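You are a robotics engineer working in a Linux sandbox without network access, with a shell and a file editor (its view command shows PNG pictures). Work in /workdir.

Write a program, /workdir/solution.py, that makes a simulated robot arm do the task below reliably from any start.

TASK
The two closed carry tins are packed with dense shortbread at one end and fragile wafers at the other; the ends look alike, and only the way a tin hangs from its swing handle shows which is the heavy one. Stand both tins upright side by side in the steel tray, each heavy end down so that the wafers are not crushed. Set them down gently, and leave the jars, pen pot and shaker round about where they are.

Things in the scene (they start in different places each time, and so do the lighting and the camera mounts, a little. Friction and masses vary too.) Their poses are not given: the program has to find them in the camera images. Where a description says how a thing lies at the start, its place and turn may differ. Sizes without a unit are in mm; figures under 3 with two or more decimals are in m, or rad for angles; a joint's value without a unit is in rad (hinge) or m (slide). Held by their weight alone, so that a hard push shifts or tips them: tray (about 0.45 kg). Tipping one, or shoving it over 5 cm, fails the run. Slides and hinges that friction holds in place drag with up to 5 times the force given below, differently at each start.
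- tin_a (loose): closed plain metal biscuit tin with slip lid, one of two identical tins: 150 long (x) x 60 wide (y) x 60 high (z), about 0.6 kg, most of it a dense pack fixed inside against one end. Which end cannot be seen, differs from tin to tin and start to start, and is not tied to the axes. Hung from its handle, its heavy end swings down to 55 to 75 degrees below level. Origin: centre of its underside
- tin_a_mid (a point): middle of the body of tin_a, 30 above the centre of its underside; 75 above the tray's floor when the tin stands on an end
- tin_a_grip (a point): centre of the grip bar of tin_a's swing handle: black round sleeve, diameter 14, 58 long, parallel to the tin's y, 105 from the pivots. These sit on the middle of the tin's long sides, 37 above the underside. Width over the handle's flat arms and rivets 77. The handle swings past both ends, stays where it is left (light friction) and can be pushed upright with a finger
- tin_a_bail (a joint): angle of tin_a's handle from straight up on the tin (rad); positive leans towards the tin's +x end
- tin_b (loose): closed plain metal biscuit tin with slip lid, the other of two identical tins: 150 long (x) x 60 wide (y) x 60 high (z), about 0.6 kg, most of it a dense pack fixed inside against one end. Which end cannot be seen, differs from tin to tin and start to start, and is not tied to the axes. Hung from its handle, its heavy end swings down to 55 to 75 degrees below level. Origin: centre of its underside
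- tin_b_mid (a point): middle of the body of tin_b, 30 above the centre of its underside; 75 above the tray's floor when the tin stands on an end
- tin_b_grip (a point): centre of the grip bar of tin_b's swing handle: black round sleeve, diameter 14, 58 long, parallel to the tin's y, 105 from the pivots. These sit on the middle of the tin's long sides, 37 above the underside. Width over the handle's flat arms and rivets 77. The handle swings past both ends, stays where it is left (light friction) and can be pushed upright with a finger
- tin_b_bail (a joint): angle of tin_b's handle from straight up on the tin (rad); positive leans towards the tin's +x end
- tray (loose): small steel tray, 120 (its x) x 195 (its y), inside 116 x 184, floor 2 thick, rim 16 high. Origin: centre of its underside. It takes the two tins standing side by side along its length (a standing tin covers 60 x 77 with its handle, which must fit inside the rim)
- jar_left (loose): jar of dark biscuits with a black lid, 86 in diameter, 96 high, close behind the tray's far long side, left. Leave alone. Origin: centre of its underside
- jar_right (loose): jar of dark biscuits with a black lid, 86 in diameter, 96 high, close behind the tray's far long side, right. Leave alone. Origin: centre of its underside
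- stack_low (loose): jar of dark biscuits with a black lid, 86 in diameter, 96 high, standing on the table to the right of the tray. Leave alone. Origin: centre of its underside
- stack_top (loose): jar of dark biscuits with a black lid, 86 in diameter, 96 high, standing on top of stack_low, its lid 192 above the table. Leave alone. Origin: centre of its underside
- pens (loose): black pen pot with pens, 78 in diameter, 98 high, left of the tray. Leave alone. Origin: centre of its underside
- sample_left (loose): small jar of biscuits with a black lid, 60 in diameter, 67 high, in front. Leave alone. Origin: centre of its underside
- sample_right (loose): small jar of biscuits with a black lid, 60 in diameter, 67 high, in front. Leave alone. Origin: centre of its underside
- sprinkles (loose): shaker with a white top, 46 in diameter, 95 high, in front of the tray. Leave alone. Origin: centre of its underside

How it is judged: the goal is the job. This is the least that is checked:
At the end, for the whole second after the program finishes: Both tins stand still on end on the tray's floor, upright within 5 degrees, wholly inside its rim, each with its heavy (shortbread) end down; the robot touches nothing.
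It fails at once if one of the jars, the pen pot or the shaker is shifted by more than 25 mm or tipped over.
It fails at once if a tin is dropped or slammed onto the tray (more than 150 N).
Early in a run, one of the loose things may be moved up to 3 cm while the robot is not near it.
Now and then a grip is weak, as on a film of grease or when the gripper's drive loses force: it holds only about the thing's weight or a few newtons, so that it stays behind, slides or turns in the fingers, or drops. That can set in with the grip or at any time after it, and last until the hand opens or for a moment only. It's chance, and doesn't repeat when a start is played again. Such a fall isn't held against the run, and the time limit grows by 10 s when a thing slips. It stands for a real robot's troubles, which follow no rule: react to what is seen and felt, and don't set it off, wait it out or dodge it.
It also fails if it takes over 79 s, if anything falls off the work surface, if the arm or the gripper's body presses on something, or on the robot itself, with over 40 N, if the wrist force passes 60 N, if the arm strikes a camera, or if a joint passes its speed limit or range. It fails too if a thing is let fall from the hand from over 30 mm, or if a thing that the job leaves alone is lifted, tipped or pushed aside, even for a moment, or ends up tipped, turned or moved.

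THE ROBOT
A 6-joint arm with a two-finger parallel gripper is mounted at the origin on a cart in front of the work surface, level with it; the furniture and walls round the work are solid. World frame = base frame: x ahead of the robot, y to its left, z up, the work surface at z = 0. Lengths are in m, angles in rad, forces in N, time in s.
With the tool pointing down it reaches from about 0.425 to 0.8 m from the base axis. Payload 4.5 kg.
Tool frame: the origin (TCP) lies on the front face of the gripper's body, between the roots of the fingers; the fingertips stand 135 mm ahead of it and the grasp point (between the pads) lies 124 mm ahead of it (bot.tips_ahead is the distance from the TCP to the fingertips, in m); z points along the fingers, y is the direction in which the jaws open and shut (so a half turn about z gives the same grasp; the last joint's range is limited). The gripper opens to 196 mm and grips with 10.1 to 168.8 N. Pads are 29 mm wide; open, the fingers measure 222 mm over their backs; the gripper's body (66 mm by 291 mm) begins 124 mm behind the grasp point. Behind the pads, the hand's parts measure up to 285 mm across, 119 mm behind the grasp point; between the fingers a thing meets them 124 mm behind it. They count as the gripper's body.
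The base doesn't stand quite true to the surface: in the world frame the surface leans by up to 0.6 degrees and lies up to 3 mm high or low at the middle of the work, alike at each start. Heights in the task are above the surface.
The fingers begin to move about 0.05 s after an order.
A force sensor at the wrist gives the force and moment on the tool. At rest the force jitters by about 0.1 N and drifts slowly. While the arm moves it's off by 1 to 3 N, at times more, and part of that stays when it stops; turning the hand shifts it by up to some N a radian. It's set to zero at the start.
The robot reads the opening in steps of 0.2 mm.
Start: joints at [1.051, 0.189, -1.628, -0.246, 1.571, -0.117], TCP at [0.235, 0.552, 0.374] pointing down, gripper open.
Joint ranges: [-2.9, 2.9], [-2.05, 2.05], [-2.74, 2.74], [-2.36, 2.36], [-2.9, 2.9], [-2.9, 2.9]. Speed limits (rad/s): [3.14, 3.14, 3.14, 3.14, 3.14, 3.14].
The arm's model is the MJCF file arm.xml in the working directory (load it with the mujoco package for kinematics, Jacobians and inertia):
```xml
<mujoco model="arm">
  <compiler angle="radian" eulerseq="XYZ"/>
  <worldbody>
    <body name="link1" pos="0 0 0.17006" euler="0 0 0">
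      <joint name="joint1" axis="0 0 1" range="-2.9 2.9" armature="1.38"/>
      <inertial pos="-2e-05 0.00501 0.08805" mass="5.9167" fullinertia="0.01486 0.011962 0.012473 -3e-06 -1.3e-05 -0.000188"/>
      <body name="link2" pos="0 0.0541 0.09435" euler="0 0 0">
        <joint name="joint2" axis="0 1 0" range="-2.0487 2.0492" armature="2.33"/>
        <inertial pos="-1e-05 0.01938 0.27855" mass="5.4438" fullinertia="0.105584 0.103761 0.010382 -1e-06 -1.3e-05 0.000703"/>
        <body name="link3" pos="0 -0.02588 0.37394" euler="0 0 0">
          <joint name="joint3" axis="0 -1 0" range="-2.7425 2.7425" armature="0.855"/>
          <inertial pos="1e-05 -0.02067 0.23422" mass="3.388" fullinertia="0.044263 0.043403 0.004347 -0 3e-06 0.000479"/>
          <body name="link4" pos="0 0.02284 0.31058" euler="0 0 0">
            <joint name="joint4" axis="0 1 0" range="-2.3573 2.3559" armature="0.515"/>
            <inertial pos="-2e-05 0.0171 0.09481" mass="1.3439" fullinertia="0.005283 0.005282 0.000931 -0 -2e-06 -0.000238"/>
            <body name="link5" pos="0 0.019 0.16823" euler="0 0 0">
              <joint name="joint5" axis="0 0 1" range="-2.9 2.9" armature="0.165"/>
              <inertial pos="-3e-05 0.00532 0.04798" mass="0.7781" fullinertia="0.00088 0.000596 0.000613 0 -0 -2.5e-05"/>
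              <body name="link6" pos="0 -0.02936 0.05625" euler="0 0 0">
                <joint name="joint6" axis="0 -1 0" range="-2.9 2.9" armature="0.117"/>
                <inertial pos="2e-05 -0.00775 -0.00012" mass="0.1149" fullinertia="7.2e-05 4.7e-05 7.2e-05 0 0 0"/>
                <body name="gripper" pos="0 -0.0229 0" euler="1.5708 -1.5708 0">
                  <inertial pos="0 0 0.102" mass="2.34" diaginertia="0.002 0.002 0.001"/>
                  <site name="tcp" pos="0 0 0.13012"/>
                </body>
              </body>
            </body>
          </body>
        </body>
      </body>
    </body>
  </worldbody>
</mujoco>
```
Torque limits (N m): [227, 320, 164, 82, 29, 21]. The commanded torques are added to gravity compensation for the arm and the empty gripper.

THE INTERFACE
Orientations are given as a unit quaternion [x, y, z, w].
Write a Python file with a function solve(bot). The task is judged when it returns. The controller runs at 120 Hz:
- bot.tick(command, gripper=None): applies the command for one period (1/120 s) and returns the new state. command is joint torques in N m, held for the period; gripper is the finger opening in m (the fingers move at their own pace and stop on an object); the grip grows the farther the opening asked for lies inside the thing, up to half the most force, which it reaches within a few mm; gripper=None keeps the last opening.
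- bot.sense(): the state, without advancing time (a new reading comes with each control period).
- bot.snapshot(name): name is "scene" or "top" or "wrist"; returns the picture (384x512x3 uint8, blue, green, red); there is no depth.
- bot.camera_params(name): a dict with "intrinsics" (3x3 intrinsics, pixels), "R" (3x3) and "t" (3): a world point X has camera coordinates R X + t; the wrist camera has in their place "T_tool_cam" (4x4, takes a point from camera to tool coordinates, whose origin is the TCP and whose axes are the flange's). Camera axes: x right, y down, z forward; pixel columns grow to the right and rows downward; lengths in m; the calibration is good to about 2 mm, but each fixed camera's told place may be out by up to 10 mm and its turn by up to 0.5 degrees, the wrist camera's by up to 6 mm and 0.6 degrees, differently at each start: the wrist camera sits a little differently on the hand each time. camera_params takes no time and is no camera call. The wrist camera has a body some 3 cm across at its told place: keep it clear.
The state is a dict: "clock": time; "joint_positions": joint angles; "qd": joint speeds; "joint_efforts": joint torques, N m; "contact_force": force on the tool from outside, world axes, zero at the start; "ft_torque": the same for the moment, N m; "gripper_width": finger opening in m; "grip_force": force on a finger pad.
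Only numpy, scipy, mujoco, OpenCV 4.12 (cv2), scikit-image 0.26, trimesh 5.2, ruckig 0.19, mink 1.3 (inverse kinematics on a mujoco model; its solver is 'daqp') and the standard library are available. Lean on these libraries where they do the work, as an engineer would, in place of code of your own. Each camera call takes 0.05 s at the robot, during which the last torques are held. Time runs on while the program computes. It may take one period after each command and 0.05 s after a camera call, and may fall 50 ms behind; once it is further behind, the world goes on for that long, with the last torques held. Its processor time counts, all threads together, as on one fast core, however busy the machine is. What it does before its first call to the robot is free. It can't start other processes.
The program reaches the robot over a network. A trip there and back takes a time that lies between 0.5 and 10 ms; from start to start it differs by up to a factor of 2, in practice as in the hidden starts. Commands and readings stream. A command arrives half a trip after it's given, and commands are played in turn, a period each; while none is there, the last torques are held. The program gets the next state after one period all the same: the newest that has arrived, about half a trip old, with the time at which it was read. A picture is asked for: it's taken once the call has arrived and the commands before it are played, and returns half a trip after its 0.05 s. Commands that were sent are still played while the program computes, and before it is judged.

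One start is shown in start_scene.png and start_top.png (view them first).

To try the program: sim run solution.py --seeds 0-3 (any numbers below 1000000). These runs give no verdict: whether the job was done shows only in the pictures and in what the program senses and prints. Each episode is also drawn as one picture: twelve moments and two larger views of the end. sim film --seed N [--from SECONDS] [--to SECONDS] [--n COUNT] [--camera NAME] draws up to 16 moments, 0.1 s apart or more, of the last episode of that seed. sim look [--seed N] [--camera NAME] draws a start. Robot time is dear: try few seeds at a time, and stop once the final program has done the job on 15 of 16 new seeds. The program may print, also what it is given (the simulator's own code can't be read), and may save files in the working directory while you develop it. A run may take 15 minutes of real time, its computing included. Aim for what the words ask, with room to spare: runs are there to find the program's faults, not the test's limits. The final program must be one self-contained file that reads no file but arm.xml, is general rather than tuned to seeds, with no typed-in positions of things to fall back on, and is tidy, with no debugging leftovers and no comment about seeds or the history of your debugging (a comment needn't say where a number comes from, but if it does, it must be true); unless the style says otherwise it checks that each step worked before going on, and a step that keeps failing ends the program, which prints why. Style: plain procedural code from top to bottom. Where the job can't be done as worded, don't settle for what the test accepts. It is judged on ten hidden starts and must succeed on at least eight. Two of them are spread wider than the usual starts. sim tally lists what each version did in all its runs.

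View /workdir/start_scene.png

View /workdir/start_top.png

```bash
cd /workdir; ls -la; sim --help; sim run --help; sim film --help; sim look --help; nproc; python -V
```

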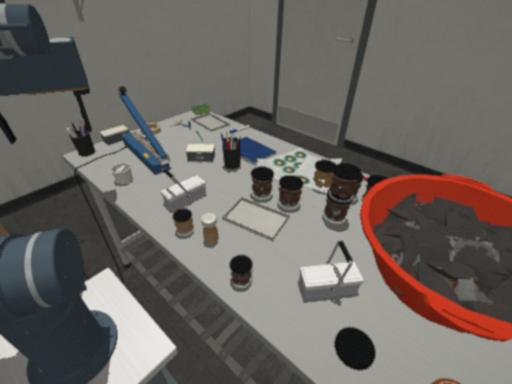

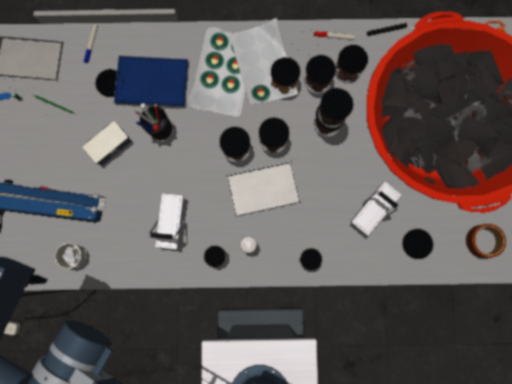

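```text
total 504
drwxr-xr-x  3 agent agent   4096 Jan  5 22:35 .
drwxr-xr-x 23 root  root    4096 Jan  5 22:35 ..
-rw-r--r--  1 agent agent   2099 Jan  1  1970 arm.xml
drwxr-xr-x  2 agent agent   4096 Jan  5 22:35 pics
-rw-r--r--  1 agent agent 265225 Jan  1  1970 start_scene.png
-rw-r--r--  1 agent agent 231632 Jan  1  1970 start_top.png
usage: sim [-h] {run,look,film,tally} ...

positional arguments:
  {run,look,film,tally}

options:
  -h, --help            show this help message and exit
usage: sim run [-h] [--seeds SEEDS] [--film] program

positional arguments:
  program

options:
  -h, --help     show this help message and exit
  --seeds SEEDS
  --film
usage: sim film [-h] [--seed SEED] [--from START] [--to STOP] [--n N]
                [--camera CAMERA]

options:
  -h, --help       show this help message and exit
  --seed SEED
  --from START
  --to STOP
  --n N
  --camera CAMERA
usage: sim look [-h] [--seed SEED] [--camera CAMERA]

options:
  -h, --help       show this help message and exit
  --seed SEED
  --camera CAMERA
4
Python 3.13.15
```

```bash
cd /workdir; for s in 0 1 2 3 4 5; do sim look --seed $s --camera top; done; sim look --seed 1 --camera wrist; sim look --seed 1; ls -la pics; sim tally
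```

```text
picture: /workdir/pics/look_1.png
picture: /workdir/pics/look_2.png
picture: /workdir/pics/look_3.png
picture: /workdir/pics/look_4.png
picture: /workdir/pics/look_5.png
picture: /workdir/pics/look_6.png
picture: /workdir/pics/look_7.png
picture: /workdir/pics/look_8.png
total 1860
drwxr-xr-x 2 agent agent   4096 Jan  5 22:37 .
drwxr-xr-x 3 agent agent   4096 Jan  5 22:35 ..
-rw-r--r-- 1 agent agent 232870 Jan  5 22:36 look_1.png
-rw-r--r-- 1 agent agent 230616 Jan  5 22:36 look_2.png
-rw-r--r-- 1 agent agent 236566 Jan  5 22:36 look_3.png
-rw-r--r-- 1 agent agent 232189 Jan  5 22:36 look_4.png
-rw-r--r-- 1 agent agent 229713 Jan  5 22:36 look_5.png
-rw-r--r-- 1 agent agent 233386 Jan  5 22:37 look_6.png
-rw-r--r-- 1 agent agent 225258 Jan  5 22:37 look_7.png
-rw-r--r-- 1 agent agent 264436 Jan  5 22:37 look_8.png
no runs yet
```

```bash
cd /workdir; python -c "
import cv2,numpy as np
I=[cv2.imread(f'pics/look_{i}.png') for i in range(1,9)]
print(I[0].shape)
I.append(I[0]*0)
cv2.imwrite('m.png',np.vstack([np.hstack(I[i:i+3]) for i in (0,3,6)]))"
```

View /workdir/m.png

```text
(384, 512, 3)
```

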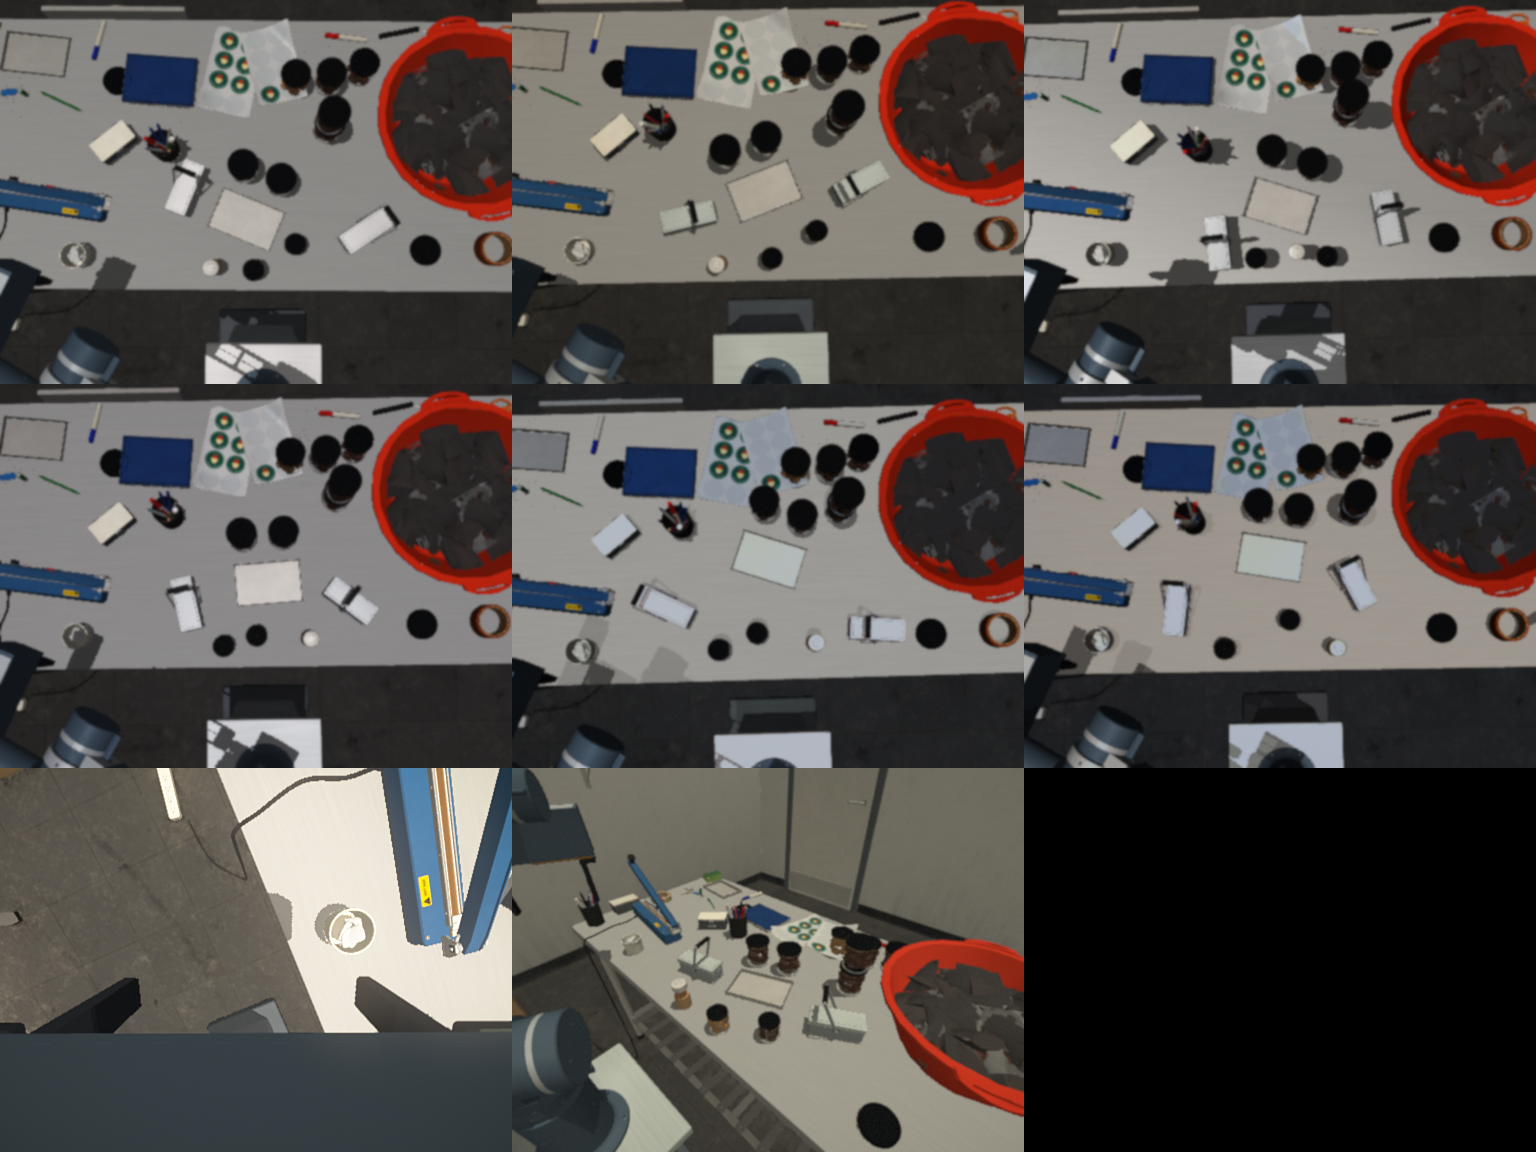

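```bash
cd /workdir; mkdir -p data; cat > probe0.py <<'E'
import numpy as np, pickle,os
def solve(bot):
    np.set_printoptions(precision=4,suppress=True)
    for n in ('top','scene','wrist'): print(n,bot.camera_params(n))
    print(bot.sense(), bot.tips_ahead, [a for a in dir(bot) if a[0]!='_'])
    for i in range(6): print(bot.tick(np.zeros(6))['clock'])
    bot.snapshot('wrist'); print(bot.sense()['clock'])
    for i in range(3): print(bot.tick(np.zeros(6))['clock'])
    print(os.getcwd())
E
time sim run probe0.py --seeds 0; python -c "
import mujoco,numpy as np
np.set_printoptions(precision=4,suppress=True)
m=mujoco.MjModel.from_xml_path('arm.xml');d=mujoco.MjData(m)
for q in ([1.051, 0.189, -1.628, -0.246, 1.571, -0.117],[0, 0.189, -1.628, -0.246, 1.571, 0]):
  d.qpos[:]=q;mujoco.mj_forward(m,d);print(d.site_xpos,d.site_xmat.reshape(3,3),d.xpos)
M=np.zeros((6,6))
for i in range(6): mujoco.mj_mulM(m,d,M[i],np.eye(6)[i])
print(M,mujoco.__version__)"
```

```text
seed 0: ran (1.42 s)
  peaks (forces smoothed over 0.04 s; joint_speed as a share of its limit): {'wrist_N': 0.06, 'joint_speed': 0.0}
  printed:
    top {'intrinsics': array([[503.6973,   0.    , 261.9356],
           [  0.    , 503.6973, 187.9199],
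           [  0.    ,   0.    ,   1.    ]]), 'R': array([[-0.0002, -1.    ,  0.0045],
           [-0.991 , -0.0004, -0.1337],
           [ 0.1337, -0.0045, -0.991 ]]), 't': array([0.0063, 0.5842, 1.375 ])}
    scene {'intrinsics': array([[275.2727,   0.    , 255.5085],
           [  0.    , 275.2727, 192.5787],
           [  0.    ,   0.    ,   1.    ]]), 'R': array([[ 0.6503, -0.7592, -0.0257],
           [-0.4902, -0.3935, -0.7777],
           [ 0.5804,  0.5184, -0.6281]]), 't': array([-0.3715,  0.3431,  0.5987])}
    wrist {'intrinsics': array([[280.2197,   0.    , 256.2874],
           [  0.    , 280.2197, 193.0168],
           [  0.    ,   0.    ,   1.    ]]), 'T_tool_cam': array([[-0.0007, -0.9735, -0.2285,  0.0834],
           [ 1.    , -0.0007,  0.0001,  0.0037],
           [-0.0002, -0.2285,  0.9735, -0.1107],
           [ 0.    ,  0.    ,  0.    ,  1.    ]])}
    {'clock': 0.0, 'joint_positions': array([ 1.051 ,  0.1893, -1.6287, -0.2456,  1.5708, -0.1171]), 'qd': array([ 0.0009, -0.0005, -0.0018, -0.0008, -0.0015, -0.0001]), 'joint_efforts': array([  0.1237, -37.3086,  29.2403,  -8.2059,   0.0121,   0.0015]), 'contact_force': array([0., 0., 0.]), 'ft_torque': array([-0.0001, -0.0009,  0.0006]), 'grip_force': 0.0, 'gripper_width': 0.196425} 0.1352 ['PlanningError', 'camera_params', 'sense', 'snapshot', 'tick', 'tips_ahead']
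    0.0083
    0.0167
    0.025
    0.0333
    0.0417
    0.05
    0.1
    0.1083
    0.1167
    0.125
    /workdir
seed 0 drawn, picture: /workdir/pics/film_1_0.png
1 run
[[0.2352 0.552  0.3736]] [[ 0.392   0.92   -0.0003]
 [ 0.92   -0.392  -0.0001]
 [-0.0002 -0.0002 -1.    ]] [[ 0.      0.      0.    ]
 [ 0.      0.      0.1701]
 [-0.047   0.0269  0.2644]
 [ 0.0104  0.075   0.6317]
 [ 0.1402  0.3478  0.556 ]
 [ 0.2073  0.5032  0.556 ]
 [ 0.2352  0.552   0.5266]
 [ 0.2352  0.552   0.5037]]
[[0.5959 0.0701 0.3736]] [[ 1.     -0.     -0.0002]
 [-0.     -1.      0.0002]
 [-0.0002 -0.0002 -1.    ]] [[0.     0.     0.    ]
 [0.     0.     0.1701]
 [0.     0.0541 0.2644]
 [0.0703 0.0282 0.6317]
 [0.3715 0.0511 0.556 ]
 [0.5397 0.0701 0.556 ]
 [0.5959 0.0701 0.5266]
 [0.5959 0.0701 0.5037]]
[[ 3.2542 -0.1842 -0.0507  0.0253  0.2152 -0.001 ]
 [-0.1842  5.2005 -1.3512  0.4454 -0.      0.    ]
 [-0.0507 -1.3512  2.3267 -0.5186  0.      0.    ]
 [ 0.0253  0.4454 -0.5186  0.7513 -0.     -0.    ]
 [ 0.2152 -0.      0.     -0.      0.2235  0.    ]
 [-0.001   0.      0.     -0.      0.      0.118 ]] 3.10.0

real	0m6.658s
user	0m0.022s
sys	0m0.007s
```

```bash
cd /workdir; cat > probe1.py <<'E'
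import numpy as np, pickle, mujoco, time, glob
from scipy.spatial.transform import Rotation as Rot
m=mujoco.MjModel.from_xml_path('arm.xml');d=mujoco.MjData(m)
DT=1/120
def fk(q):
    d.qpos[:]=q;mujoco.mj_kinematics(m,d);mujoco.mj_comPos(m,d)
    J=np.zeros((6,6));mujoco.mj_jacSite(m,d,J[:3],J[3:],0)
    return d.site_xpos[0].copy(),d.site_xmat[0].reshape(3,3).copy(),J
def down(y):
    c,s=np.cos(y),np.sin(y);return np.array([[c,s,0],[s,-c,0],[0,0,-1]])
def ik(x,q):
    q=q.copy()
    for i in range(30):
        p,R,J=fk(q);e=np.r_[x[:3]-p,Rot.from_matrix(down(x[3])@R.T).as_rotvec()]
        if np.abs(e).max()<1e-8:break
        q+=np.linalg.solve(J,e)
    return q
def solve(bot):
    s=bot.sense();qr=s['joint_positions'].copy();p,R,_=fk(qr);x=np.r_[p,np.arctan2(R[1,0],R[0,0])];qr=ik(x,qr)
    vr=np.zeros(6);I=np.zeros(6);log=[];shots=[]
    KP=np.array([1300,1900,800,280,90,50.]);KD=np.array([100,140,55,20,6.5,3.8])
    def step(xx,g=None):
        nonlocal s,qr,vr,I
        q=ik(xx,qr);v=(q-qr)/DT;a=(v-vr)/DT
        e=qr-s['joint_positions'];ev=vr-s['qd'];qr,vr=q,v
        d.qpos[:]=q;d.qvel[:]=v;d.qacc[:]=a;mujoco.mj_inverse(m,d)
        I+=4*KP*e*DT
        fb=KP*e+KD*ev+I
        s=bot.tick(d.qfrc_inverse+fb,g)
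        log.append(np.r_[s['clock'],q,v,s['joint_positions'],s['qd'],fb,s['contact_force'],s['ft_torque'],s['gripper_width'],s['grip_force']])
    def move(t,T,g=None):
        nonlocal x
        t=np.array(t);n=int(T/DT)
        for i in range(1,n+1):
            u=i/n;step(x+(t-x)*u**3*(10-15*u+6*u*u),g)
        x=t
        for i in range(40):step(x)
    def shot(n):
        shots.append((n,bot.snapshot(n),bot.sense()['joint_positions'],bot.sense()['gripper_width']))
        for i in range(3):step(x)
    shot('top');shot('scene')
    for t,T,g in [((.5,.25,.38,0),1.5,.196),((.5,.2,.35,1.57),1.5,.196),((.58,-.05,.38,1.57),1.2,.196),((.53,0,.38,0),1.5,.196),((.58,.03,.38,-1.57),1.5,.196),((.5,-.25,.38,-1.57),1.3,.196),((.48,-.3,.38,0),1.5,.196),((.48,-.3,.38,0),1,.06),((.48,-.3,.38,0),1,0)]:
        move(t,T,g);shot('wrist');shot('scene')
    k=len(glob.glob('data/p1_*'))
    pickle.dump(dict(shots=shots,log=np.array(log),cams={n:bot.camera_params(n) for n in('top','scene','wrist')}),open(f'data/p1_{k}.pkl','wb'))
E
time sim run probe1.py --seeds 0; sim run probe1.py --seeds 1; python -c "import matplotlib; print('mpl')"; python -c "
import pickle,cv2,numpy as np
D=pickle.load(open('data/p1_0.pkl','rb'))
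I=[s[1] for s in D['shots'] if s[0]=='wrist']+[D['shots'][i][1] for i in (9,15,19)]
cv2.imwrite('m.png',np.vstack([np.hstack(I[i:i+3]) for i in (0,3,6,9)]))"
```

View /workdir/m.png

```text
seed 0: ran (17.81 s)
  peaks (forces smoothed over 0.04 s; joint_speed as a share of its limit): {'wrist_N': 15.12, 'joint_speed': 0.66}
seed 0 drawn, picture: /workdir/pics/film_2_0.png
1 run
seed 1: ran (17.82 s)
  peaks (forces smoothed over 0.04 s; joint_speed as a share of its limit): {'wrist_N': 15.17, 'joint_speed': 0.66}
seed 1 drawn, picture: /workdir/pics/film_3_1.png
1 run

real	0m25.407s
user	0m0.024s
sys	0m0.008s
Traceback (most recent call last):
  File "<string>", line 1, in <module>
    import matplotlib; print('mpl')
    ^^^^^^^^^^^^^^^^^
ModuleNotFoundError: No module named 'matplotlib'
```

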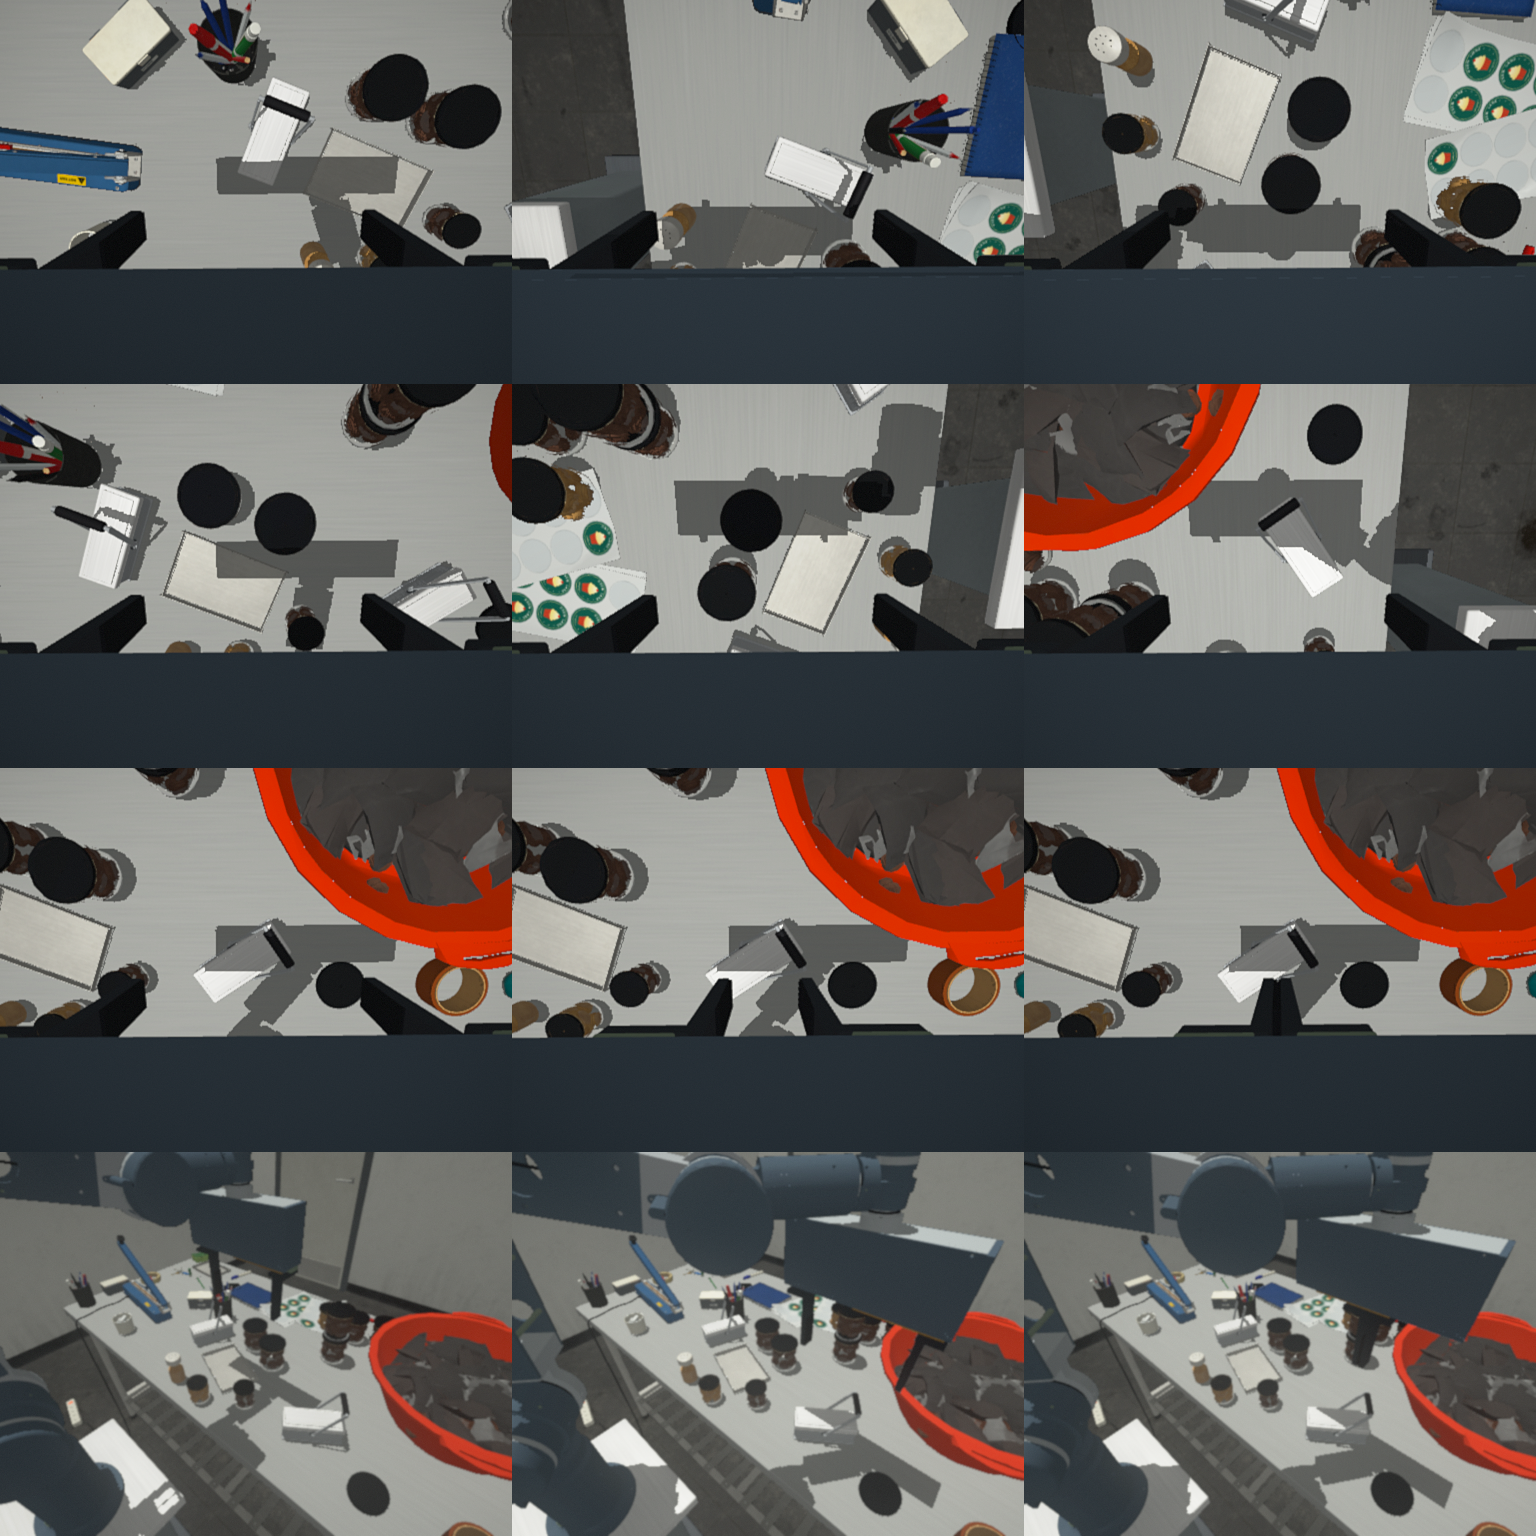

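```bash
cd /workdir; cat > pl.py <<'E'
import cv2,numpy as np
COL=[(255,0,0),(0,160,0),(0,0,255),(200,160,0),(200,0,200),(0,160,220),(0,0,0)]
def plot(t,rows,fn='m.png',W=1500,H=200):
    out=[]
    for name,Y in rows:
        Y=np.asarray(Y).reshape(len(t),-1);im=np.full((H,W,3),255,np.uint8);lo,hi=Y.min(),Y.max()+1e-9
        X=((t-t[0])/(t[-1]-t[0])*(W-1))
        for k in range(int(t[0])+1,int(t[-1])+1):
            x=int((k-t[0])/(t[-1]-t[0])*(W-1));cv2.line(im,(x,0),(x,H),(225,225,225));cv2.putText(im,str(k),(x,H-3),0,.35,(0,0,0))
        y0=int((hi-0)/(hi-lo)*(H-10)+5) if lo<0<hi else -1;cv2.line(im,(0,y0),(W,y0),(180,180,180))
        for j in range(Y.shape[1]):cv2.polylines(im,[np.c_[X,(hi-Y[:,j])/(hi-lo)*(H-10)+5].astype(np.int32)],False,COL[j%7])
        cv2.putText(im,f'{name} [{lo:.4f},{hi:.4f}]',(5,14),0,.5,(0,0,0));im[-1]=0;out.append(im)
    cv2.imwrite(fn,np.vstack(out))
E
python -c "
import pickle,cv2,numpy as np
from pl import *
D=pickle.load(open('data/p1_0.pkl','rb'));L=D['log']
plot(L[:,0],[('v',L[:,7:13]),('err',L[:,1:7]-L[:,13:19]),('fb123',L[:,25:28]),('fb456',L[:,28:31]),('F',L[:,31:34]),('T',L[:,34:37]),('w',L[:,37]),('g',L[:,38])],H=180)
E=pickle.load(open('data/p1_1.pkl','rb'))
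def W(D):return [s[1] for s in D['shots'] if s[0]=='wrist']
a,b=W(D),W(E)
c=[a[0][60:200,200:360],a[1][110:250,230:390],a[2][40:180,120:280],a[3][80:220,30:190],a[5][90:230,200:360],a[4][120:260,220:380]]
c=[cv2.resize(x,(512,448),interpolation=cv2.INTER_CUBIC) for x in c]
cv2.imwrite('m2.png',np.vstack([np.hstack(c[:3]),np.hstack(c[3:]),np.hstack(b[:3])[:270],np.hstack([b[3],b[5],b[6]])[:270]]))
print(E['cams'])"
```

View /workdir/m.png

View /workdir/m2.png

```text
{'top': {'intrinsics': array([[503.69726874,   0.        , 261.93558522],
       [  0.        , 503.69726874, 187.91987829],
       [  0.        ,   0.        ,   1.        ]]), 'R': array([[-0.01907217, -0.99980782,  0.00453504],
       [-0.993735  ,  0.01845635, -0.11022753],
       [ 0.11012264, -0.00660891, -0.99389603]]), 't': array([0.00449228, 0.5453878 , 1.38145026])}, 'scene': {'intrinsics': array([[275.2727053 ,   0.        , 255.50852644],
       [  0.        , 275.2727053 , 192.57870237],
       [  0.        ,   0.        ,   1.        ]]), 'R': array([[ 6.57182263e-01, -7.53731545e-01, -4.81322515e-04],
       [-4.67843884e-01, -4.07414549e-01, -7.84305735e-01],
       [ 5.90959876e-01,  5.15657001e-01, -6.20374309e-01]]), 't': array([-0.38239837,  0.35495299,  0.57048923])}, 'wrist': {'intrinsics': array([[280.21965872,   0.        , 256.2873763 ],
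       [  0.        , 280.21965872, 193.01682456],
       [  0.        ,   0.        ,   1.        ]]), 'T_tool_cam': array([[-6.59887761e-04, -9.73547829e-01, -2.28482361e-01,
         8.34302952e-02],
       [ 9.99999761e-01, -6.90112322e-04,  5.23880683e-05,
         3.67482318e-03],
       [-2.08680783e-04, -2.28482272e-01,  9.73548051e-01,
        -1.10695464e-01],
       [ 0.00000000e+00,  0.00000000e+00,  0.00000000e+00,
         1.00000000e+00]])}}
```

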